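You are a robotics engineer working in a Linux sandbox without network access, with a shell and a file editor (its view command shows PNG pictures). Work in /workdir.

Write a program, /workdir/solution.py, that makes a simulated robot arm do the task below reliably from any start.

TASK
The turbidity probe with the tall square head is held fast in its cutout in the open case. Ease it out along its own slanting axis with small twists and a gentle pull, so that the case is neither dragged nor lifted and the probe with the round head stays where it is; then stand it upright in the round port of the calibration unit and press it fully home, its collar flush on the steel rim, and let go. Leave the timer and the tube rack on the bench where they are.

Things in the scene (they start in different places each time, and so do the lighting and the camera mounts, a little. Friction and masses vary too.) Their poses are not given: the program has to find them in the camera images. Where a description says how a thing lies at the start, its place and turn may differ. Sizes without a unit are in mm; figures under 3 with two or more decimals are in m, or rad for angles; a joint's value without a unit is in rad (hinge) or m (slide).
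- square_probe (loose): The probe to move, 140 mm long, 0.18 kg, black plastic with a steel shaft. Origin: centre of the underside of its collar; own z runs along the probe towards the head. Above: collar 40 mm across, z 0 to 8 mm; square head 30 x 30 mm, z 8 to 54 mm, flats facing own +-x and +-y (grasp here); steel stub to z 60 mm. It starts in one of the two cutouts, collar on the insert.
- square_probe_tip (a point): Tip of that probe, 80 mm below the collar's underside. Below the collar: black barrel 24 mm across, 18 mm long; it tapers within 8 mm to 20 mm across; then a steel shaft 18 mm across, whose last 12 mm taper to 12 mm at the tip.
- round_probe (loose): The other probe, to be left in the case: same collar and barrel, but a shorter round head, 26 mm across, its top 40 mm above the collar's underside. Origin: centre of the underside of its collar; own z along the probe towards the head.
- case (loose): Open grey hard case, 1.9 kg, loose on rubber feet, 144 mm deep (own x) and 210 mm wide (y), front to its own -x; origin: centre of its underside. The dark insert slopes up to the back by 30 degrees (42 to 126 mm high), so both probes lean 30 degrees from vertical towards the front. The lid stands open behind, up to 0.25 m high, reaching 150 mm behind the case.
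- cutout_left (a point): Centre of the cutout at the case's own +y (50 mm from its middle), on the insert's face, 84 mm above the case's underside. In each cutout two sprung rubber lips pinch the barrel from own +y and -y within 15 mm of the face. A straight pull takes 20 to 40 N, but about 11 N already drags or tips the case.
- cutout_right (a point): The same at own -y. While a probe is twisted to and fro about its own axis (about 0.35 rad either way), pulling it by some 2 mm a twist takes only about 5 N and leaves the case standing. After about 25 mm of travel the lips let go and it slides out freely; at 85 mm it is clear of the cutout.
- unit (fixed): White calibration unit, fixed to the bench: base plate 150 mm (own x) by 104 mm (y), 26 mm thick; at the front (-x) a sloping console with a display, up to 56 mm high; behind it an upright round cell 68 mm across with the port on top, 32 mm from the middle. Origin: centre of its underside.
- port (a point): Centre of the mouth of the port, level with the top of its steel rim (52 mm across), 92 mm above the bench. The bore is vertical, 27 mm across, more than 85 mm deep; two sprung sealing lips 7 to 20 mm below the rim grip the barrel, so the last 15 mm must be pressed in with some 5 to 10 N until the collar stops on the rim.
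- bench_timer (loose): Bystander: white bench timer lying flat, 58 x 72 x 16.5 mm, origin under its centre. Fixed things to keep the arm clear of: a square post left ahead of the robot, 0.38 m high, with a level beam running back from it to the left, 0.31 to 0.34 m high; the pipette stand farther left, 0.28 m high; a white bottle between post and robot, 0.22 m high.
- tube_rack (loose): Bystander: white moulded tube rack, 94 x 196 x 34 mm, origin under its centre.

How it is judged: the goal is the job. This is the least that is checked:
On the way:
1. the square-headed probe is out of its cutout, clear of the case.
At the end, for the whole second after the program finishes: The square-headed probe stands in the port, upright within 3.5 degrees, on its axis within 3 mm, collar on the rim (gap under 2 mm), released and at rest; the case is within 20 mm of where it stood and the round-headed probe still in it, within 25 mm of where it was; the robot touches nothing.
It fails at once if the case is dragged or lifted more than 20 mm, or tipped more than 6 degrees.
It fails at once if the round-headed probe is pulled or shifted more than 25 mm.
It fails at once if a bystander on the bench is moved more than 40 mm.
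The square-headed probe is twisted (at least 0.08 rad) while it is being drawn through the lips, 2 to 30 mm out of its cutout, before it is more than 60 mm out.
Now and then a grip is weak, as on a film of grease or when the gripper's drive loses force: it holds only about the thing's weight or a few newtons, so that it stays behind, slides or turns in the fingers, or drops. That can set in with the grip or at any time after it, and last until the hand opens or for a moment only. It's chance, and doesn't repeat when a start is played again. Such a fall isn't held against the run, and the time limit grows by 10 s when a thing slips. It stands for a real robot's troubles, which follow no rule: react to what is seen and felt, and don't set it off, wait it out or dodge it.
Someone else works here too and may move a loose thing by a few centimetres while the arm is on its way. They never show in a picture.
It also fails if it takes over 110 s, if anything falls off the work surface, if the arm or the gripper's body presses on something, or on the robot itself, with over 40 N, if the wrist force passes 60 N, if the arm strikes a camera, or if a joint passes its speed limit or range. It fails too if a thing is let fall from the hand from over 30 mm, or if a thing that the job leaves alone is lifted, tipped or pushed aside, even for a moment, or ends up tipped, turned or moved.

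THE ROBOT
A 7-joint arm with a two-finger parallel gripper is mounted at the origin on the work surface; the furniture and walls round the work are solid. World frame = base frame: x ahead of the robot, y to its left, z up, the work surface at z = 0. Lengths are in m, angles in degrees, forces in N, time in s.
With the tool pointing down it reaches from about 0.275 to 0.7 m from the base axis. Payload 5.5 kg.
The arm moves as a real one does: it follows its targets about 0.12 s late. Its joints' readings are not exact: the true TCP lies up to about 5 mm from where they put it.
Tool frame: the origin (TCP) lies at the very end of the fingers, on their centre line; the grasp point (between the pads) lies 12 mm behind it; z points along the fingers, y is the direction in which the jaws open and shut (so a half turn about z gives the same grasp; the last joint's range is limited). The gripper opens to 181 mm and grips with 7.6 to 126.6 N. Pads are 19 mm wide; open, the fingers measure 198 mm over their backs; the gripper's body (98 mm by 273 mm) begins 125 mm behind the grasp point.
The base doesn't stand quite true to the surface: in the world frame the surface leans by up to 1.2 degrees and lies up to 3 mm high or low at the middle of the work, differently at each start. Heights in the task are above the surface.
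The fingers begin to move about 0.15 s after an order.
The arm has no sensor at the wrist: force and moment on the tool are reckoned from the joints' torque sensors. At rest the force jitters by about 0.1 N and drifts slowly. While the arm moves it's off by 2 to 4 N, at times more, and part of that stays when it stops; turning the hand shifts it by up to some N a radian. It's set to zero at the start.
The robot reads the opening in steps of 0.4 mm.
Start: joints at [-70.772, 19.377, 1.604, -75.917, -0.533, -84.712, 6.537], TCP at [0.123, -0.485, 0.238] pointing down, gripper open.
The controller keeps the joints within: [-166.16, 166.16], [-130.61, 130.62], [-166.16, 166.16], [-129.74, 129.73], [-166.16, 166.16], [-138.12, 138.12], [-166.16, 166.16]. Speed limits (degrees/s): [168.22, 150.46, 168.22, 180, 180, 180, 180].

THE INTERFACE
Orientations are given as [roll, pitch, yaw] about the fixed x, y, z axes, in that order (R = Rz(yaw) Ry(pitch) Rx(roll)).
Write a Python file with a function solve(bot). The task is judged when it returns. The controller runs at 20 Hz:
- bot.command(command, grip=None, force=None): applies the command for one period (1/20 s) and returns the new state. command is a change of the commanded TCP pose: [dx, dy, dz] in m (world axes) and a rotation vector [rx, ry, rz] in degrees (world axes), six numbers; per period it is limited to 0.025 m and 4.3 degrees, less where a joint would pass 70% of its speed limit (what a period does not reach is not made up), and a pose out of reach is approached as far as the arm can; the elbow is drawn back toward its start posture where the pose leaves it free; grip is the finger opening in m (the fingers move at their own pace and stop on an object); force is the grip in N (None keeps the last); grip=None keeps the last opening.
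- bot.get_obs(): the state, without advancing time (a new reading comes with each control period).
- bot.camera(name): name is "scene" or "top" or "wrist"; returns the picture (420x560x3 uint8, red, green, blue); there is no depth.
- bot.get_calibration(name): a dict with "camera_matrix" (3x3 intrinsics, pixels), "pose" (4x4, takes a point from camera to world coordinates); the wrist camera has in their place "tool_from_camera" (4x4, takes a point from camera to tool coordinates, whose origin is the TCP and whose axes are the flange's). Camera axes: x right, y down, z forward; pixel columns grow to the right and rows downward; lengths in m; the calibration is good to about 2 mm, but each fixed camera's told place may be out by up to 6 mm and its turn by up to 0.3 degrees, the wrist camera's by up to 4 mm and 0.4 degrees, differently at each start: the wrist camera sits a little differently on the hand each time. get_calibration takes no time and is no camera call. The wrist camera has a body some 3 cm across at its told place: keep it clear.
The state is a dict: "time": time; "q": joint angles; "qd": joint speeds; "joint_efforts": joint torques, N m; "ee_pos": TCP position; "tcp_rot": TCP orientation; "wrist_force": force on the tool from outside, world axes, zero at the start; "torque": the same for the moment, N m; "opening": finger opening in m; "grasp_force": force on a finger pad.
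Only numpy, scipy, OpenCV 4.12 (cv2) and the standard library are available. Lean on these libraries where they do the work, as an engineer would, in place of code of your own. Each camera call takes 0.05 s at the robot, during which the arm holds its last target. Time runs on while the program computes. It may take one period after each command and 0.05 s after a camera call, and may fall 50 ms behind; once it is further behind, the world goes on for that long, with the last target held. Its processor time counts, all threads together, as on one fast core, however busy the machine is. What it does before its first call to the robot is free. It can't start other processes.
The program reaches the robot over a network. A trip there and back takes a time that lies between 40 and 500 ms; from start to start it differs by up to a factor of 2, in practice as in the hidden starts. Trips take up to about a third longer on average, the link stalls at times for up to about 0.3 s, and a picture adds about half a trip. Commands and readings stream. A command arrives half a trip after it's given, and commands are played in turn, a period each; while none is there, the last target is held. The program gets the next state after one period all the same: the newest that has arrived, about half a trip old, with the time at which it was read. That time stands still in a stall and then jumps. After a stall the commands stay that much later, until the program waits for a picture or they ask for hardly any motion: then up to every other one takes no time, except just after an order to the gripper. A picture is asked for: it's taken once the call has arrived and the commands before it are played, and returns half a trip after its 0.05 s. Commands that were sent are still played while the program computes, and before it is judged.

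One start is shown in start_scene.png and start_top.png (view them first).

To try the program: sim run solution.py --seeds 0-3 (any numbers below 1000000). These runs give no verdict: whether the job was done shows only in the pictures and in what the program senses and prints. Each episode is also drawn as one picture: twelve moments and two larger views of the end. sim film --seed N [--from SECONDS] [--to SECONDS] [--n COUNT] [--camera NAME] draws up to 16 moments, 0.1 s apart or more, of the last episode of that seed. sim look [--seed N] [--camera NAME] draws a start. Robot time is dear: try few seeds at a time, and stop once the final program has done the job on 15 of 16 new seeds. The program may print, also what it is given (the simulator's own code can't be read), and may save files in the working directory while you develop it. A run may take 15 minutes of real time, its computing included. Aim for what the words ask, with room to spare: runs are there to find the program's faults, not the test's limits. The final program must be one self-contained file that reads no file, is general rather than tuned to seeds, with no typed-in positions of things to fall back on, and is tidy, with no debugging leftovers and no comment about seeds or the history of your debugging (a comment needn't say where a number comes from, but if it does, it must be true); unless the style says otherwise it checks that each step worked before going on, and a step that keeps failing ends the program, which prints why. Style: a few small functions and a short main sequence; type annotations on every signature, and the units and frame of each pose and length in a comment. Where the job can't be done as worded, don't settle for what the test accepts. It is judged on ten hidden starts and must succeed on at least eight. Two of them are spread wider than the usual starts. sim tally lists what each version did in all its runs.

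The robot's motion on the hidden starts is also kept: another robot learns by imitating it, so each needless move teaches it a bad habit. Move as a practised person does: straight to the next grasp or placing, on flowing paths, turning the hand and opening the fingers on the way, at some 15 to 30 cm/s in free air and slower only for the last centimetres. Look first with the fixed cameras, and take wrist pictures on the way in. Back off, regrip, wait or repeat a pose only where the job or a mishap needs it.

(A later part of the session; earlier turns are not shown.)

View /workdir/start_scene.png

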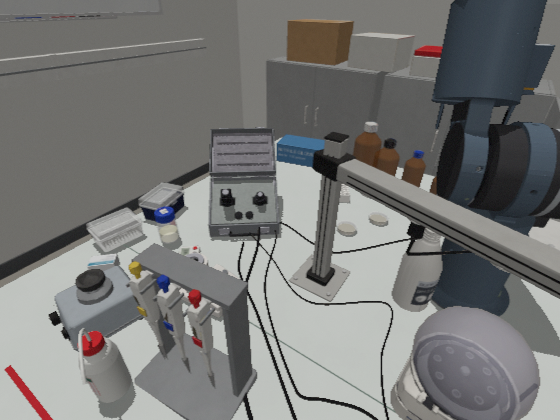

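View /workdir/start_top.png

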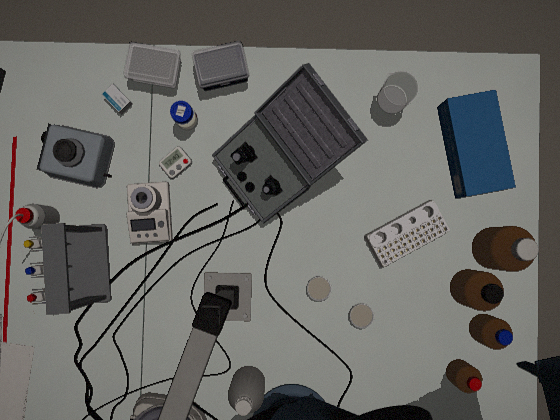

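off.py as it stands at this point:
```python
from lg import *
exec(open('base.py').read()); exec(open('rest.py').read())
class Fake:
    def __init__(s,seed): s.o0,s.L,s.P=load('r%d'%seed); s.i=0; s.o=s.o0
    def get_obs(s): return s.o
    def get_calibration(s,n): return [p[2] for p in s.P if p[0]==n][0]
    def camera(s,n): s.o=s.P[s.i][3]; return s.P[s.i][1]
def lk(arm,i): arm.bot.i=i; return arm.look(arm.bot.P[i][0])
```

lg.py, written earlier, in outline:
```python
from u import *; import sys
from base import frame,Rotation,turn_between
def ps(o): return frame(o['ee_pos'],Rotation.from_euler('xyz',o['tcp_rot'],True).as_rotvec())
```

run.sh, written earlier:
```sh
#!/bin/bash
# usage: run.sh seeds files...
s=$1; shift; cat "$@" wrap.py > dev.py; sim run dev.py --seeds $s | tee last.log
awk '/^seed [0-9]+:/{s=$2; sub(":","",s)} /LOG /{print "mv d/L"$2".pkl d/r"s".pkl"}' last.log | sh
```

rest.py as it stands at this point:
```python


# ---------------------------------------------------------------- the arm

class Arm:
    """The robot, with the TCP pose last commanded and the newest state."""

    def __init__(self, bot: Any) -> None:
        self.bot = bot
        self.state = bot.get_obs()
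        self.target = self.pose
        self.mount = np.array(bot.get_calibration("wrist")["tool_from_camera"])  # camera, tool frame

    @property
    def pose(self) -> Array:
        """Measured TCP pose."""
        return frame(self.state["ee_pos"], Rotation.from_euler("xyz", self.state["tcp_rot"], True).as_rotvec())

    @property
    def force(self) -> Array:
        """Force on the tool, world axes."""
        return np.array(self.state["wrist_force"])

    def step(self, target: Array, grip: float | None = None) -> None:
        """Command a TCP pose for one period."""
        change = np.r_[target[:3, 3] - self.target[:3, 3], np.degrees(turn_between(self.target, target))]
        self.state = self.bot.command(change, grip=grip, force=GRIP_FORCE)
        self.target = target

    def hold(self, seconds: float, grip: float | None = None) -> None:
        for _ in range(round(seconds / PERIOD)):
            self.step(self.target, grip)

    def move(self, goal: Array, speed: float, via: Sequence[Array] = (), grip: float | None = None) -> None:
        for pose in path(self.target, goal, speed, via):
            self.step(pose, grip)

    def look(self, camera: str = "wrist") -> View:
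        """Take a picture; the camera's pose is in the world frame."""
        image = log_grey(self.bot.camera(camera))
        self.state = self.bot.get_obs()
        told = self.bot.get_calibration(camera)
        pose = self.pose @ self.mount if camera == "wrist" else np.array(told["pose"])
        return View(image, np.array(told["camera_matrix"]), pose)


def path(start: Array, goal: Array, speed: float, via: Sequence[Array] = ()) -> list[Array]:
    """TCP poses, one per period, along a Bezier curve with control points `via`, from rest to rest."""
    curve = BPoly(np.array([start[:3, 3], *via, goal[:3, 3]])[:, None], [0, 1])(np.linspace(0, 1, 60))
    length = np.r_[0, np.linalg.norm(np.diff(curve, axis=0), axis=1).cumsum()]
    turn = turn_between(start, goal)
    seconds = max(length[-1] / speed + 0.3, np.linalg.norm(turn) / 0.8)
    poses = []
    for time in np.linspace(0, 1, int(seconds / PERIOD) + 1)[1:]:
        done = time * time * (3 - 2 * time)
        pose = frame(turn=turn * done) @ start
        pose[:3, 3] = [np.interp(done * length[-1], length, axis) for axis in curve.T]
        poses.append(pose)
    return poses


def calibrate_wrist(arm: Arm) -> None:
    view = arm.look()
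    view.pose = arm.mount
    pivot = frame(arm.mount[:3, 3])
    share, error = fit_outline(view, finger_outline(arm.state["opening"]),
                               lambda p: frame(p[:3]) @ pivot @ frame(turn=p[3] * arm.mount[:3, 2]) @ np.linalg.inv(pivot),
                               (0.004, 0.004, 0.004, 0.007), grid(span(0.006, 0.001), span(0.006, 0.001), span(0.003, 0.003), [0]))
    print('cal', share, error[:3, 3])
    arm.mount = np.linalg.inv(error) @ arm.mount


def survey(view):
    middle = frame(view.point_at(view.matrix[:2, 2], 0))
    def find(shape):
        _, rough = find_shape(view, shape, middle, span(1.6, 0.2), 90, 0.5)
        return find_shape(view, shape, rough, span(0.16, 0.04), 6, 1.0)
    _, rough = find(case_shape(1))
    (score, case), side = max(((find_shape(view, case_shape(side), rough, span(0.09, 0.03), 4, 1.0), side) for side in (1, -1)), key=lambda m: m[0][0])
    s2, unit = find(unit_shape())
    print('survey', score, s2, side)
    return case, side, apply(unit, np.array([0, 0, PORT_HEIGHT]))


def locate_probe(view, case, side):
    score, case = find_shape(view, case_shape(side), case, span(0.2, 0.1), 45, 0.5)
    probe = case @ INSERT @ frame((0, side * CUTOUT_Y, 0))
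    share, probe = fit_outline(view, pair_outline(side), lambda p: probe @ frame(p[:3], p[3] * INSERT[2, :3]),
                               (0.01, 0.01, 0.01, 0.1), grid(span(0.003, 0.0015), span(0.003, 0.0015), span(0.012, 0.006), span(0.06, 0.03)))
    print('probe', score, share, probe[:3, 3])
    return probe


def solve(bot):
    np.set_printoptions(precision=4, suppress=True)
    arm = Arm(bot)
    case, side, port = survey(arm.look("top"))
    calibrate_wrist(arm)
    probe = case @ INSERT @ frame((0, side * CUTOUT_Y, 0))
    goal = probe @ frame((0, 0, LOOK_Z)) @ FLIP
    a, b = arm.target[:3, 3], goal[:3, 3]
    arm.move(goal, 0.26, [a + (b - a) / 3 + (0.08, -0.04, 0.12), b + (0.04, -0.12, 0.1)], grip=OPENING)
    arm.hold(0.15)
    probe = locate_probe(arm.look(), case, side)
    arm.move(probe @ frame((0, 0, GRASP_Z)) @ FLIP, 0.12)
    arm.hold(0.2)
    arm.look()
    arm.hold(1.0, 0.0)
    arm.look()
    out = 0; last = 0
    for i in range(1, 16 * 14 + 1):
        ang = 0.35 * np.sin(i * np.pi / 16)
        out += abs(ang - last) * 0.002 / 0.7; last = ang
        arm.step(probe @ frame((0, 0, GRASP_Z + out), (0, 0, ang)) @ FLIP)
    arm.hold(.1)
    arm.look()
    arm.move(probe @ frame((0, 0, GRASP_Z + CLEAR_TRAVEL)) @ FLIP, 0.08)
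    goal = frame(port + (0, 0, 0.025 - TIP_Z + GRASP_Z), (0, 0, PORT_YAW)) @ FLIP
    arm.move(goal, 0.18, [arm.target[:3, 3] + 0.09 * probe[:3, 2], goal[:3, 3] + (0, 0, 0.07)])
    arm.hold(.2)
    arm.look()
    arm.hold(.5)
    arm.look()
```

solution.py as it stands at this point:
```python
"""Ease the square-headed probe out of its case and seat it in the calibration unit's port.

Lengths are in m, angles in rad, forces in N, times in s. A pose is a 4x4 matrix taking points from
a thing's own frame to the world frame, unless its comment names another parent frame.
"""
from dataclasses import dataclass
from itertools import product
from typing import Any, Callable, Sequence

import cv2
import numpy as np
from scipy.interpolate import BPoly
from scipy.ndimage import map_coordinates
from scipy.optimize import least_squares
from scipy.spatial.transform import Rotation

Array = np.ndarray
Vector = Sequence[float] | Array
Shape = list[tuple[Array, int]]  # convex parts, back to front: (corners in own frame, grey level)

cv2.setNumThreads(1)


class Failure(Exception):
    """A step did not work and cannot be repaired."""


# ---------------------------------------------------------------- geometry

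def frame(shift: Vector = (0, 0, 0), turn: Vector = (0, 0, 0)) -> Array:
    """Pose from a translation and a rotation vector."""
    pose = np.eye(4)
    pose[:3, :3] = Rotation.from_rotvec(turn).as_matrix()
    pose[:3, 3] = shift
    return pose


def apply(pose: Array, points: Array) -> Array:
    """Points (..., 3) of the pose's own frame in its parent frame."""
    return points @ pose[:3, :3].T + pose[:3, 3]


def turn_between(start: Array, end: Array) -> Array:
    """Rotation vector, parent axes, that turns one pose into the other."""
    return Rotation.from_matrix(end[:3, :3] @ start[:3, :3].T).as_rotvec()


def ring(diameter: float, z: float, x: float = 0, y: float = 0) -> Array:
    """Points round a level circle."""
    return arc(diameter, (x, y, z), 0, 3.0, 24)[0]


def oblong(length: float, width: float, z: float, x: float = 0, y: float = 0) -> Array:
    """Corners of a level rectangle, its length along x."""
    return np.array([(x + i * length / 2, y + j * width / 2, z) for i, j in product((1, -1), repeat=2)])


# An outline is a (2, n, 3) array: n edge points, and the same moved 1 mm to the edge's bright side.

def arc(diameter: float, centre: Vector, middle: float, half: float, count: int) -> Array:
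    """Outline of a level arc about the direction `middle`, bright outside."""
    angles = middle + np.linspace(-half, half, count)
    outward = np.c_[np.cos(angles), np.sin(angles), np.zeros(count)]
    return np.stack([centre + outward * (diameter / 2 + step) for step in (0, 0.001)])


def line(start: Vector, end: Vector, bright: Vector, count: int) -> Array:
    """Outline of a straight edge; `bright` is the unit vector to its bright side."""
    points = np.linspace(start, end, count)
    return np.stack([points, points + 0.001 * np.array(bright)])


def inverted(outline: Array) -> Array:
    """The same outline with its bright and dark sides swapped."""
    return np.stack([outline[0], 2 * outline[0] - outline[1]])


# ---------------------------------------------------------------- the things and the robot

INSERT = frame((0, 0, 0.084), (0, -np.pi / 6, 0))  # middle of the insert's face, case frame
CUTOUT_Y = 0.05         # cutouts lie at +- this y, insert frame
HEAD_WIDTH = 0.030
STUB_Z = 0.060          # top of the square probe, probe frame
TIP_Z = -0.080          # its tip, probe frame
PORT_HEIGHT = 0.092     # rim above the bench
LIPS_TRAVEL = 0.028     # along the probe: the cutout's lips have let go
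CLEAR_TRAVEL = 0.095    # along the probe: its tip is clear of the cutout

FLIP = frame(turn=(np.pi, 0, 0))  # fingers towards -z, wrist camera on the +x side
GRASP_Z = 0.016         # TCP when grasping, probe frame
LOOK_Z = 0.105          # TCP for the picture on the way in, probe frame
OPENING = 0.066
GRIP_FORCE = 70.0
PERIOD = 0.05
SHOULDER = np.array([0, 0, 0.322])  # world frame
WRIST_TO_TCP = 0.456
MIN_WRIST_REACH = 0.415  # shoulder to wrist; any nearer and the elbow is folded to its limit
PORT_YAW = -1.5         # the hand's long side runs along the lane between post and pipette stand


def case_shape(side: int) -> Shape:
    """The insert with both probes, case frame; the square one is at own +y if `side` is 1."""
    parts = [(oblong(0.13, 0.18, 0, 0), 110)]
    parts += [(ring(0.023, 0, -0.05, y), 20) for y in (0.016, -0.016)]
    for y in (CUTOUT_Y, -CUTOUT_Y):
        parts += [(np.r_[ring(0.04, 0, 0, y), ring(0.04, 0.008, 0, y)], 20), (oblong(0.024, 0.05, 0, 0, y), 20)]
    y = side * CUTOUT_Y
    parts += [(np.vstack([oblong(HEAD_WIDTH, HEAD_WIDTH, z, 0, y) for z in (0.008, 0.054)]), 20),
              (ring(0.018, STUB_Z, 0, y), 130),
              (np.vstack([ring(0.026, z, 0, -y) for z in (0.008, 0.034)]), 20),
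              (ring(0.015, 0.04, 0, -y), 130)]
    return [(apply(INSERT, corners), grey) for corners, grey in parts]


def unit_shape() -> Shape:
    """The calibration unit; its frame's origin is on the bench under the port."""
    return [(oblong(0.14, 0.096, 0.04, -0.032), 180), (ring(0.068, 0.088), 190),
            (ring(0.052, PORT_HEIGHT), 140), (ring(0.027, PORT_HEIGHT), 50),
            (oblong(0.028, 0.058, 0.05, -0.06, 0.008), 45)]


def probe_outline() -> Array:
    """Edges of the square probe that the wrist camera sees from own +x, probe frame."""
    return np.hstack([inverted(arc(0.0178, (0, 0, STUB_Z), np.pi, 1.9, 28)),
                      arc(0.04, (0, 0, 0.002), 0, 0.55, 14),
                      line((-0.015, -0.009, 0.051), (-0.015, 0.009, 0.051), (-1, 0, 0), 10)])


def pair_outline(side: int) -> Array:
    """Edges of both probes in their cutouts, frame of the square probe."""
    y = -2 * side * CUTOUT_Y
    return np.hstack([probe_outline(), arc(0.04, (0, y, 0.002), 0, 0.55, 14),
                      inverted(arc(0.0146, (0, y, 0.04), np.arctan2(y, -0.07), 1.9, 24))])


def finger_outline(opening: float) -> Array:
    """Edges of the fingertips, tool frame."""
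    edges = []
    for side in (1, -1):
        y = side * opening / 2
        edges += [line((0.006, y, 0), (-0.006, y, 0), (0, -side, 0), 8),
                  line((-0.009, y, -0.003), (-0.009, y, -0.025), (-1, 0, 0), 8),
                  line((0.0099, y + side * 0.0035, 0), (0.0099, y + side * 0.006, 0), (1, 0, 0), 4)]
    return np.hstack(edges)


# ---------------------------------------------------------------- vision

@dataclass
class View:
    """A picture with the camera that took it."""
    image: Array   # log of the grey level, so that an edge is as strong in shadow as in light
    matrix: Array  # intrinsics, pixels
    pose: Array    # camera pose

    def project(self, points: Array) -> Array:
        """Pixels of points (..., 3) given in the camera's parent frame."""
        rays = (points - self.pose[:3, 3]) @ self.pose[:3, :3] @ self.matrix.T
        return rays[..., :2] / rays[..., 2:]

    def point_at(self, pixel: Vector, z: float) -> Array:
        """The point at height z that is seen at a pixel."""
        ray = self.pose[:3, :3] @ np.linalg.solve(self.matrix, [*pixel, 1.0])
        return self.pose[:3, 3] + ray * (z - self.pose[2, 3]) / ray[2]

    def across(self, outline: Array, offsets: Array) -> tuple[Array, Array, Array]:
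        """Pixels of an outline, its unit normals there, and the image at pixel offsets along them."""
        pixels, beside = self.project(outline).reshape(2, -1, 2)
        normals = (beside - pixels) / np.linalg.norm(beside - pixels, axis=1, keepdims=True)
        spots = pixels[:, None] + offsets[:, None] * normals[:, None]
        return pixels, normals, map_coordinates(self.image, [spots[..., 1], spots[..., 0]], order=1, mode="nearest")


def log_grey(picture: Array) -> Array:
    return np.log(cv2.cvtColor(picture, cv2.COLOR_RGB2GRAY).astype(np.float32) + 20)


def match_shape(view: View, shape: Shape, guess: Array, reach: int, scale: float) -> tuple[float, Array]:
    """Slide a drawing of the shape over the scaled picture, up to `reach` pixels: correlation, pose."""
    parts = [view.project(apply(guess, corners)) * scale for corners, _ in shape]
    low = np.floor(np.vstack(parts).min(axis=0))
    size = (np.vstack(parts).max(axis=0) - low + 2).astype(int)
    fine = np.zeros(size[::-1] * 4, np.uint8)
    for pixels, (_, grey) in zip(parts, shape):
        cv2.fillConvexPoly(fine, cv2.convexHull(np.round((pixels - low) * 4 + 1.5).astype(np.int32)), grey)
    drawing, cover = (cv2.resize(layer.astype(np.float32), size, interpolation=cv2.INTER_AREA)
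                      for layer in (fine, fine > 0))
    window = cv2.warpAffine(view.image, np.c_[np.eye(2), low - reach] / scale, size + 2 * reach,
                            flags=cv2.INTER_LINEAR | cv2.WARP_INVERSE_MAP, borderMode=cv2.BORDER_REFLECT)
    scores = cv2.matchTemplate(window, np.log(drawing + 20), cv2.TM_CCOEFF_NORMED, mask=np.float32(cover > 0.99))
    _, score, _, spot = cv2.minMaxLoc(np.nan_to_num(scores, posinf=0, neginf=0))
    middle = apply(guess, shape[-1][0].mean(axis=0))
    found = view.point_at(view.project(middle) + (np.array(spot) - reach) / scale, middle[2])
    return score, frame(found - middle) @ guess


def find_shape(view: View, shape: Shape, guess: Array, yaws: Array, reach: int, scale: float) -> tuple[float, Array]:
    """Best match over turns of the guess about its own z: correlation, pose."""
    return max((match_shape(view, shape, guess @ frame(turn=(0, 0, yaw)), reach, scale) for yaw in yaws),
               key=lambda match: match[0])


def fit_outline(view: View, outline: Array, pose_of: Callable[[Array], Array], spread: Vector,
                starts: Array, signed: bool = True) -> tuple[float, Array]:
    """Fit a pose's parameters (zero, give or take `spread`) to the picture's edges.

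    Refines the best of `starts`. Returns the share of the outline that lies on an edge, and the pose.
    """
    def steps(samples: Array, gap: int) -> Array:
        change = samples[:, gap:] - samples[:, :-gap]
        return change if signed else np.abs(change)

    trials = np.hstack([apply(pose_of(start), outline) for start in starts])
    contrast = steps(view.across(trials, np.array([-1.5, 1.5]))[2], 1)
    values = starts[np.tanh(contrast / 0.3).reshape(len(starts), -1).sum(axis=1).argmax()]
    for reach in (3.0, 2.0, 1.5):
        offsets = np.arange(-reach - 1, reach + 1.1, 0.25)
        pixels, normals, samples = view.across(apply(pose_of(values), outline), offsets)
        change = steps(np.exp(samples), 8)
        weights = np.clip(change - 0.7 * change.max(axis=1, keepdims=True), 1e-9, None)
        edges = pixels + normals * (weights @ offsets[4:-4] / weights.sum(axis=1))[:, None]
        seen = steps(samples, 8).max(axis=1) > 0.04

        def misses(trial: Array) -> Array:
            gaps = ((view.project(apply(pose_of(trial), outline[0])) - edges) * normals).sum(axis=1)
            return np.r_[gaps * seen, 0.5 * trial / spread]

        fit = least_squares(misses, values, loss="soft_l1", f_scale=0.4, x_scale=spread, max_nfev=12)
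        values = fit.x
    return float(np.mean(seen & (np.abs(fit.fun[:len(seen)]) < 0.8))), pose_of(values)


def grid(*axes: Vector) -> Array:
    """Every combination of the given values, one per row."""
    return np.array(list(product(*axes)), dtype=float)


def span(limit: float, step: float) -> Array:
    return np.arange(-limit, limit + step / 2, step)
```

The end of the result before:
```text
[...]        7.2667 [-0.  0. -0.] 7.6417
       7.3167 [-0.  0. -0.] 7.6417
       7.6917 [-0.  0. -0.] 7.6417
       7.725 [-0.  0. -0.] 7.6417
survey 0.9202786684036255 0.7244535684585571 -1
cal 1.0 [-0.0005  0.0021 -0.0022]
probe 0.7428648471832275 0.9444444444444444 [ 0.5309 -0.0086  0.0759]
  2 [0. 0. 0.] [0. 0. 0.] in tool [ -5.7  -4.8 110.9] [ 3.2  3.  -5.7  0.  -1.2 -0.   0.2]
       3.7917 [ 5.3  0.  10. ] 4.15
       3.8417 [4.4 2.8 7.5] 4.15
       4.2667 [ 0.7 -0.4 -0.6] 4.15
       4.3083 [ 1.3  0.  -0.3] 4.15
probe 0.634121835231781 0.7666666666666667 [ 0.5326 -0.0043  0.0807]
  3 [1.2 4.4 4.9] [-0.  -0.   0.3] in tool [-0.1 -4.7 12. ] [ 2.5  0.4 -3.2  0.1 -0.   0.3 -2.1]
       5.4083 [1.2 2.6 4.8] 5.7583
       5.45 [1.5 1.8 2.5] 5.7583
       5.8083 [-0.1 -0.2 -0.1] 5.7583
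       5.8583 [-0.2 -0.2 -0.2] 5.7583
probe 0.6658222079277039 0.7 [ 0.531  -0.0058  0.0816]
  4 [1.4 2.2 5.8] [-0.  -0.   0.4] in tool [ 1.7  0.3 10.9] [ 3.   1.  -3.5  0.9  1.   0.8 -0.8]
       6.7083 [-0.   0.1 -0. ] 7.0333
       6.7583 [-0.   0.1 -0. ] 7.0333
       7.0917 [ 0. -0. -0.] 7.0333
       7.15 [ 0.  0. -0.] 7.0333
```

```bash
cd /workdir; python3 - <<'E'
from off import *
import io,contextlib
obs=[]
for s,idx in ((1,(2,3)),(2,(2,3,4)),(3,(2,3,4))):
  with contextlib.redirect_stdout(io.StringIO()):
    arm=Arm(Fake(s)); case,side,port=survey(lk(arm,0)); arm.bot.i=1; calibrate_wrist(arm)
    for i in idx:
        v=lk(arm,i); obs.append([v,side,locate_probe(v,case,side),(s,i),arm.pose])
def model(g,side,r):
    y=-2*side*.05
    return np.hstack([inverted(arc(g[0],(0,0,.06),np.pi,1.9,28)),arc(.04,(0,0,g[1]),0,.55,14),line((-.015,-.009,g[2]),(-.015,.009,g[2]),(-1,0,0),10),
       arc(.04,(r[0],y+r[1],g[1]),0,.55,14),inverted(arc(g[3],(r[0],y+r[1],g[4]),np.arctan2(y,-.07),1.9,24))])
g=np.array([.0178,.002,.051,.0146,.04]); X=np.zeros((len(obs),8)); SP=np.r_[[.02]*3,[.015]*2,.1,.0003,.0003]
for reach in (2.5,1.5,1.5):
    E=[]
    for (v,side,p,_,_),x in zip(obs,X):
        off=np.arange(-reach-1,reach+1.1,.25); px,n,sm=v.across(apply(p@frame(x[:3],x[3:6]),model(g,side,x[6:])),off)
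        ch=np.exp(sm[:,8:])-np.exp(sm[:,:-8]); w=np.clip(ch-.7*ch.max(1,keepdims=True),1e-9,None); E.append((px+n*(w@off[4:-4]/w.sum(1))[:,None],n))
    def f(a):
        return np.concatenate([((v.project(apply(p@frame(x[:3],x[3:6]),model(a[:5],side,x[6:])[0]))-e)*n).sum(1) for (v,side,p,_,_),x,(e,n) in zip(obs,a[5:].reshape(-1,8),E)]+[(a[5:].reshape(-1,8)/SP*.4).ravel()])
    r=least_squares(f,np.r_[g,X.ravel()],loss='soft_l1',f_scale=.4,x_scale=1e-3,max_nfev=25); g=r.x[:5]; X=r.x[5:].reshape(-1,8); print(g*1e3)
R=r.fun[:90*len(obs)].reshape(-1,90); print(R.mean(0).round(1),R.std(0).round(1))
ims=[]
for (v,side,p,k,H),x in zip(obs,X):
    q=p@frame(x[:3],x[3:6]); print(k,q[:3,3]*1e3,np.degrees(x[3:6]),x[6:]*1e3,(np.linalg.inv(H)@q)[:3,3]*1e3)
    im=cv2.cvtColor(cv2.resize(((v.image-3)*100).clip(0,255).astype('u1'),None,fx=3,fy=3,interpolation=cv2.INTER_CUBIC),cv2.COLOR_GRAY2BGR)
    for u in v.project(apply(q,model(g,side,x[6:])[0])): cv2.circle(im,tuple(np.round(u*3+1).astype(int)),1,(0,0,255),-1)
    ims.append(im[480:900,700:1550] if side==1 else im[480:900,130:980])
cv2.imwrite('a.png',np.vstack([np.hstack(ims[i:i+2]) for i in (0,2,5)]))
E
```

View /workdir/a.png

```text
[17.1827  1.815  49.9801 13.5819 38.8596]
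[17.2119  2.3454 50.1294 13.5601 39.3183]
[17.2132  2.3585 50.1358 13.5555 39.3567]
[ 0.1  0.   0.2 -0.  -0.3 -0.1  0.2 -0.1 -0.2  0.   0.3 -0.1 -0.2  0.1  0.1 -0.1 -0.   0.3  0.  -0.1  0.   0.2 -0.1 -0.2 -0.   0.1 -0.1  0.   0.2 -0.  -0.3
 -0.1  0.2  0.1 -0.2 -0.1  0.1  0.2  0.  -0.3 -0.   0.2 -0.  -0.   0.   0.   0.  -0.   0.  -0.  -0.   0.   0.  -0.1 -0.2  0.1  0.3  0.1 -0.  -0.1  0.1  0.2
 -0.  -0.3 -0.1  0.   0.2 -0.  -0.1 -0.  -0.2  0.   0.1 -0.1  0.1  0.1 -0.1  0.1  0.1 -0.   0.1  0.1 -0.  -0.1 -0.  -0.1 -0.1 -0.   0.1  0.2] [0.2 0.2 0.1 0.  0.1 0.1 0.1 0.  0.1 0.1 0.1 0.1 0.1 0.1 0.1 0.1 0.1 0.1 0.1 0.1 0.1 0.1 0.1 0.1 0.1 0.1 0.1 0.1 0.1 0.1 0.1 0.2 0.1 0.1 0.2 0.1 0.1 0.1 0.1
 0.1 0.1 0.1 0.1 0.1 0.1 0.1 0.1 0.1 0.1 0.1 0.1 0.1 0.1 0.1 0.1 0.1 0.2 0.2 0.1 0.1 0.1 0.1 0.1 0.1 0.1 0.1 0.3 0.1 0.1 0.2 0.1 0.1 0.3 0.1 0.  0.1 0.1 0.1
 0.1 0.1 0.2 0.1 0.1 0.2 0.1 0.1 0.1 0.1 0.2 0.2]
(1, 2) [621.8664 141.4689  76.0979] [-0.5858  1.0565  0.3037] [-0.009  -0.1233] [  2.7493   2.3177 117.6483]
(1, 3) [621.5235 144.6197  79.7375] [-0.2387  1.3231  0.1956] [ 0.0341 -0.0273] [-0.1266 -0.2476 81.7615]
(2, 2) [620.7123  69.761   82.0909] [ 0.6327  0.5429 -0.1632] [-0.0239 -0.0332] [ -7.1724   0.9061 105.926 ]
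(2, 3) [616.0286  70.9826  80.6164] [ 0.3371  0.9889 -0.0804] [-0.0103  0.1702] [-3.7718 -1.0335 10.2132]
(2, 4) [618.2364  71.7956  81.7234] [ 0.3914  0.8797 -0.1481] [0.0088 0.2232] [-2.9176 -0.5316 10.3133]
(3, 2) [531.1823  -7.9185  76.4285] [ 0.7715 -0.1892 -0.137 ] [0.0302 0.0141] [ -5.6777  -5.4665 110.3801]
(3, 3) [533.2117  -3.5475  80.2537] [ 1.0989 -0.2599 -0.3614] [-0.0335 -0.0433] [-0.3906 -5.6201 12.3867]
(3, 4) [531.4255  -5.2356  80.913 ] [ 0.9433 -0.1311 -0.3429] [0.0242 0.3905] [ 1.2462 -0.4006 11.4848]
```

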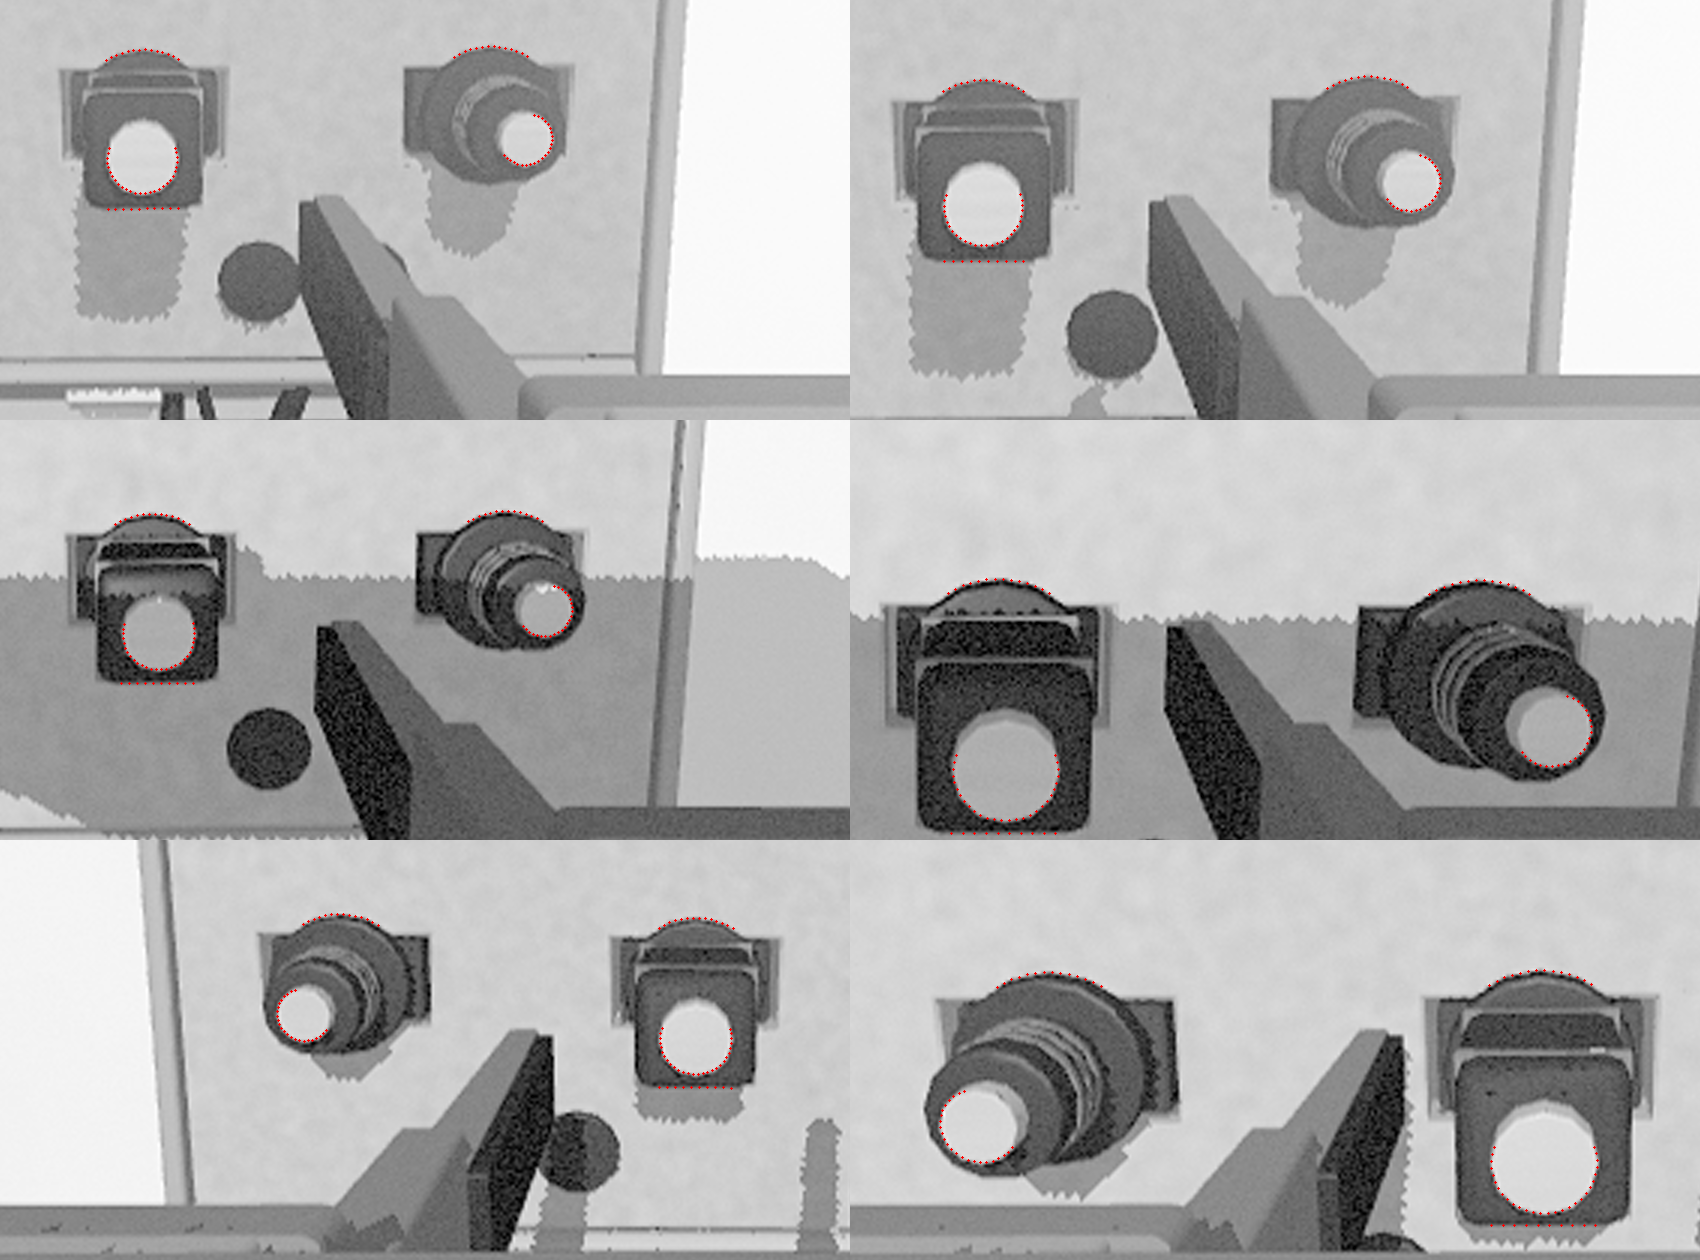

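```bash
cd /workdir; python3 - <<'E'
s=open('base.py').read()
s=s.replace("arc(0.0178,","arc(0.0172,").replace("0.002), 0, 0.55","0.0024), 0, 0.55").replace("0.051)","0.05)").replace("arc(0.0146, (0, y, 0.04)","arc(0.0136, (0, y, 0.0394)")
s=s.replace("LOOK_Z = 0.105 ","LOOK_Z = 0.095 ")
open('base.py','w').write(s)
s=open('rest.py').read()
s=s[:s.index("def locate_probe")]
s=s.replace("done = time * time * (3 - 2 * time)","done = time * time * (3 - 2 * time)")
s+='''
def locate_probe(view, case, side):
    score, case = find_shape(view, case_shape(side), case, span(0.2, 0.1), 45, 0.5)
    probe = case @ INSERT @ frame((0, side * CUTOUT_Y, 0))
    return refine_probe(view, probe, side)

def refine_probe(view, probe, side):
    share, probe = fit_outline(view, pair_outline(side), lambda p: probe @ frame(p[:3], p[3] * INSERT[2, :3] + (*p[4:], 0)),
                               (0.01, 0.01, 0.01, 0.1, .015, .015), grid(span(0.006, 0.0015), span(0.006, 0.0015), span(0.006, 0.006), span(0.06, 0.03),[0],[0]))
    print('probe', share, probe[:3, 3])
    return probe

def held(view, arm):
    g = arm.pose @ FLIP @ frame((0,0,-GRASP_Z))
    share, p = fit_outline(view, probe_outline(), lambda p: g @ frame(p[:3], (0,p[3],0)), (.005,.001,.01,.03), grid(span(.006,.001),[0],span(.02,.004)-.014,[0]))
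    r = np.linalg.inv(g) @ p
    print('held', share, r[:3,3]*1e3, np.degrees(turn_between(np.eye(4), r)))
    return p

def find_port(view, port):
    m = PORT_YAW
    o = np.hstack([arc(.052,(0,0,0),m,1.5,36), arc(.027,(0,0,0),m,.7,12)])
    share, p = fit_outline(view, o, lambda p: frame(port+p), (.01,.01,.006), grid(span(.016,.001),span(.016,.001),[0]), signed=False)
    print('port', share, (p[:3,3]-port)*1e3)
    return p[:3,3]

STIFF = 2500.
def twist(arm, probe, travel):
    start = arm.pose; f0 = arm.zero
    ref = probe.copy(); ref[:3,3] = apply(probe, np.array([0,0,(start[:3,3]-probe[:3,3])@probe[:3,2]]))
    ref[:3,3] += probe[:3,1] * ((start[:3,3]-ref[:3,3])@probe[:3,1])
    hand = np.linalg.inv(ref) @ arm.target
    off = {1: np.zeros(3), -1: np.array([0,-.0045,.0008])}; now = np.zeros(3)
    out = 0; ang = 0; d = 1; rate = 0
    while out < travel or d < 0 or ang > 0:
        if -d * ang > 0.33: d = -d
        rate += np.clip(-d * 0.07 - rate, -0.05, 0.05)
        ang += rate
        f = (arm.force - f0) @ ref[:3,:3]
        if abs(rate) > .06 and d * ang < 0.25: out += 0.00026 * np.clip((-f[2] - 9) / -3, 0, 1)
        err = ((arm.pose[:3,3] - ref[:3,3]) @ ref[:3,:3] - f / STIFF) * (1,1,0)
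        spin = arm.state['qd'][6]
        if abs(spin) > 45:
            s = int(np.sign(spin)); off[s] -= .08 * err; off[-s] -= .02 * err
        now += .6 * (off[d] - now)
        arm.step(ref @ frame(now + (0,0,out)) @ frame(hand[:3,3]) @ frame(turn=(0,0,ang)) @ frame(-hand[:3,3]) @ hand)
    print('off', off)
    return ref

def slide(arm, ref, dist, speed, limit=None, gain=.07):
    """Along ref z"""
    start = arm.target; corr = np.zeros(3)
    for pose in path(start, frame(ref[:3,2]*dist) @ start, speed):
        f = (arm.force - arm.zero) @ ref[:3,:3]
        err = ((arm.pose[:3,3] - ref[:3,3]) @ ref[:3,:3] - f / STIFF) * (1,1,0)
        corr -= gain * ref[:3,:3] @ err
        arm.step(frame(corr) @ pose)
        if limit and f[2] > limit: return False
    return True

def solve(bot):
    np.set_printoptions(precision=4, suppress=True)
    arm = Arm(bot)
    case, side, port = survey(arm.look("top"))
    calibrate_wrist(arm)
    probe = case @ INSERT @ frame((0, side * CUTOUT_Y, 0))
    goal = probe @ frame((0, 0, LOOK_Z)) @ FLIP
    a, b = arm.target[:3, 3], goal[:3, 3]
    arm.move(goal, 0.25, [a + (b - a) / 3 + (0.1, -0.05, 0.1), b + (0.04, -0.12, 0.1)], grip=OPENING)
    arm.hold(0.2)
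    probe = locate_probe(arm.look(), case, side)
    arm.move(probe @ frame((0, 0, GRASP_Z)) @ FLIP, 0.11)
    arm.hold(0.2)
    probe = refine_probe(arm.look(), probe, side)
    probe = refine_probe(arm.look(), probe, side)
    arm.zero = arm.force
    arm.move(probe @ frame((0, 0, GRASP_Z)) @ FLIP, 0.05, grip=.042)
    arm.hold(0.45, 0.0)
    ref = twist(arm, probe, .026)
    arm.hold(.1)
    v = arm.look(); held(v, arm)
    slide(arm, ref, .068, .08)
    goal = frame(port + (0, 0, 0.025 - TIP_Z + GRASP_Z), (0, 0, PORT_YAW)) @ FLIP
    arm.move(goal, 0.18, [arm.target[:3, 3] + 0.09 * probe[:3, 2], goal[:3, 3] + (0, 0, 0.07)])
    arm.hold(.25)
    for _ in range(2):
        v = arm.look(); p = held(v, arm); port2 = find_port(v, port)
    arm.zero = arm.force
    inhand = np.linalg.inv(arm.pose) @ p
    seat = frame(port2, (0,0,PORT_YAW)) @ np.linalg.inv(inhand)
    arm.move(frame((0,0,.088)) @ seat, .06)
    ref = frame(seat[:3,3])
    slide(arm, ref, -.066, .06, 12)
    for i in range(60):
        f = arm.force - arm.zero
        if f[2] > 18: break
        err = ((arm.pose[:3,3] - ref[:3,3]) - f / STIFF) * (1,1,0)
        arm.step(frame(-.05*err + (0,0,-.0006)) @ arm.target)
    print('end', (arm.pose[:3,3]-ref[:3,3])*1e3, f)
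    arm.hold(.3, OPENING)
    arm.move(frame((0,0,.08)) @ arm.target, .15)
    arm.look()
'''
open('rest.py','w').write(s)
E
./run.sh 1-2 base.py rest.py;  python3 - <<'E'
from lg import *
for s in (1,2):
    P=load('r%d'%s)[2]; plot(s,P[4][3]['time'],P[5][3]['time']+1.8,'p%d.png'%s);  plot(s,P[7][3]['time'],P[8][3]['time']-.8,'q%d.png'%s)
cv2.imwrite('a.png',np.vstack([cv2.imread(f)[:880] for f in ('p1.png','p2.png')]))
cv2.imwrite('b.png',np.vstack([cv2.imread(f)[:660] for f in ('q1.png','q2.png')]))
E
```

View /workdir/a.png

View /workdir/b.png

```text
seed 1: stopped at 24.30 s: the force at the wrist passed 60 N (24.3 s, 0.5 s of it while the program computed)
  peaks (forces smoothed over 0.04 s; joint_speed as a share of its limit): {'wrist_N': 60.28, 'joint_speed': 0.42}
  printed:
    survey 0.8745641112327576 0.7394704818725586 1
    cal 1.0 [-0.0022 -0.0005 -0.001 ]
    probe 0.6111111111111112 [0.6252 0.1449 0.084 ]
    probe 1.0 [0.622  0.1451 0.0807]
    probe 0.9888888888888889 [0.622  0.1451 0.0807]
    off {1: array([-0.0001,  0.001 ,  0.    ]), -1: array([-0.0015, -0.0041,  0.0008])}
    held 0.9038461538461539 [0.5882 0.0953 1.2643] [ 0.     -0.0526  0.    ]
    held 0.9807692307692307 [-0.0899  0.1257 -0.2366] [ 0.      0.1507 -0.    ]
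    port 1.0 [ 5.5795 -3.0534 -1.4722]
    held 0.9807692307692307 [0.0375 0.1127 0.1149] [-0.      0.1623  0.    ]
    port 1.0 [ 5.787  -3.3632 -2.9647]
    end [0.1476 0.704  1.3969] [-2.1757  0.4057 25.9769]
    LOG cecde1
seed 2: ran (27.58 s, 0.42 s of it while the program computed)
  peaks (forces smoothed over 0.04 s; joint_speed as a share of its limit): {'wrist_N': 35.39, 'joint_speed': 0.68}
  printed:
    survey 0.9047067165374756 0.6470170617103577 1
    cal 1.0 [-0.0033  0.0033  0.0002]
    probe 1.0 [0.6186 0.0711 0.0813]
    probe 1.0 [0.6164 0.0712 0.0806]
    probe 1.0 [0.6191 0.0725 0.0821]
    off {1: array([-0.001 ,  0.0013,  0.    ]), -1: array([-0.0004, -0.0039,  0.0008])}
    held 0.9423076923076923 [0.1353 0.3954 1.0733] [-0.      0.0736  0.    ]
    held 0.9807692307692307 [-0.8854  0.2137 -2.4661] [-0.     -0.4319 -0.    ]
    port 0.7083333333333334 [-5.2762 -3.6969  8.3248]
    held 0.9807692307692307 [-0.8392  0.2516 -2.1532] [-0.     -0.3376  0.    ]
    port 0.7291666666666666 [-5.1708 -2.7959  9.1481]
    end [ 0.5459  1.6238 -6.61  ] [2.7051 3.8823 5.4189]
    LOG f68450
seed 1 drawn, picture: /workdir/pics/film_21_1.png
seed 2 drawn, picture: /workdir/pics/film_21_2.png
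2 run
Traceback (most recent call last):
  File "<stdin>", line 3, in <module>
IndexError: list index out of range
```

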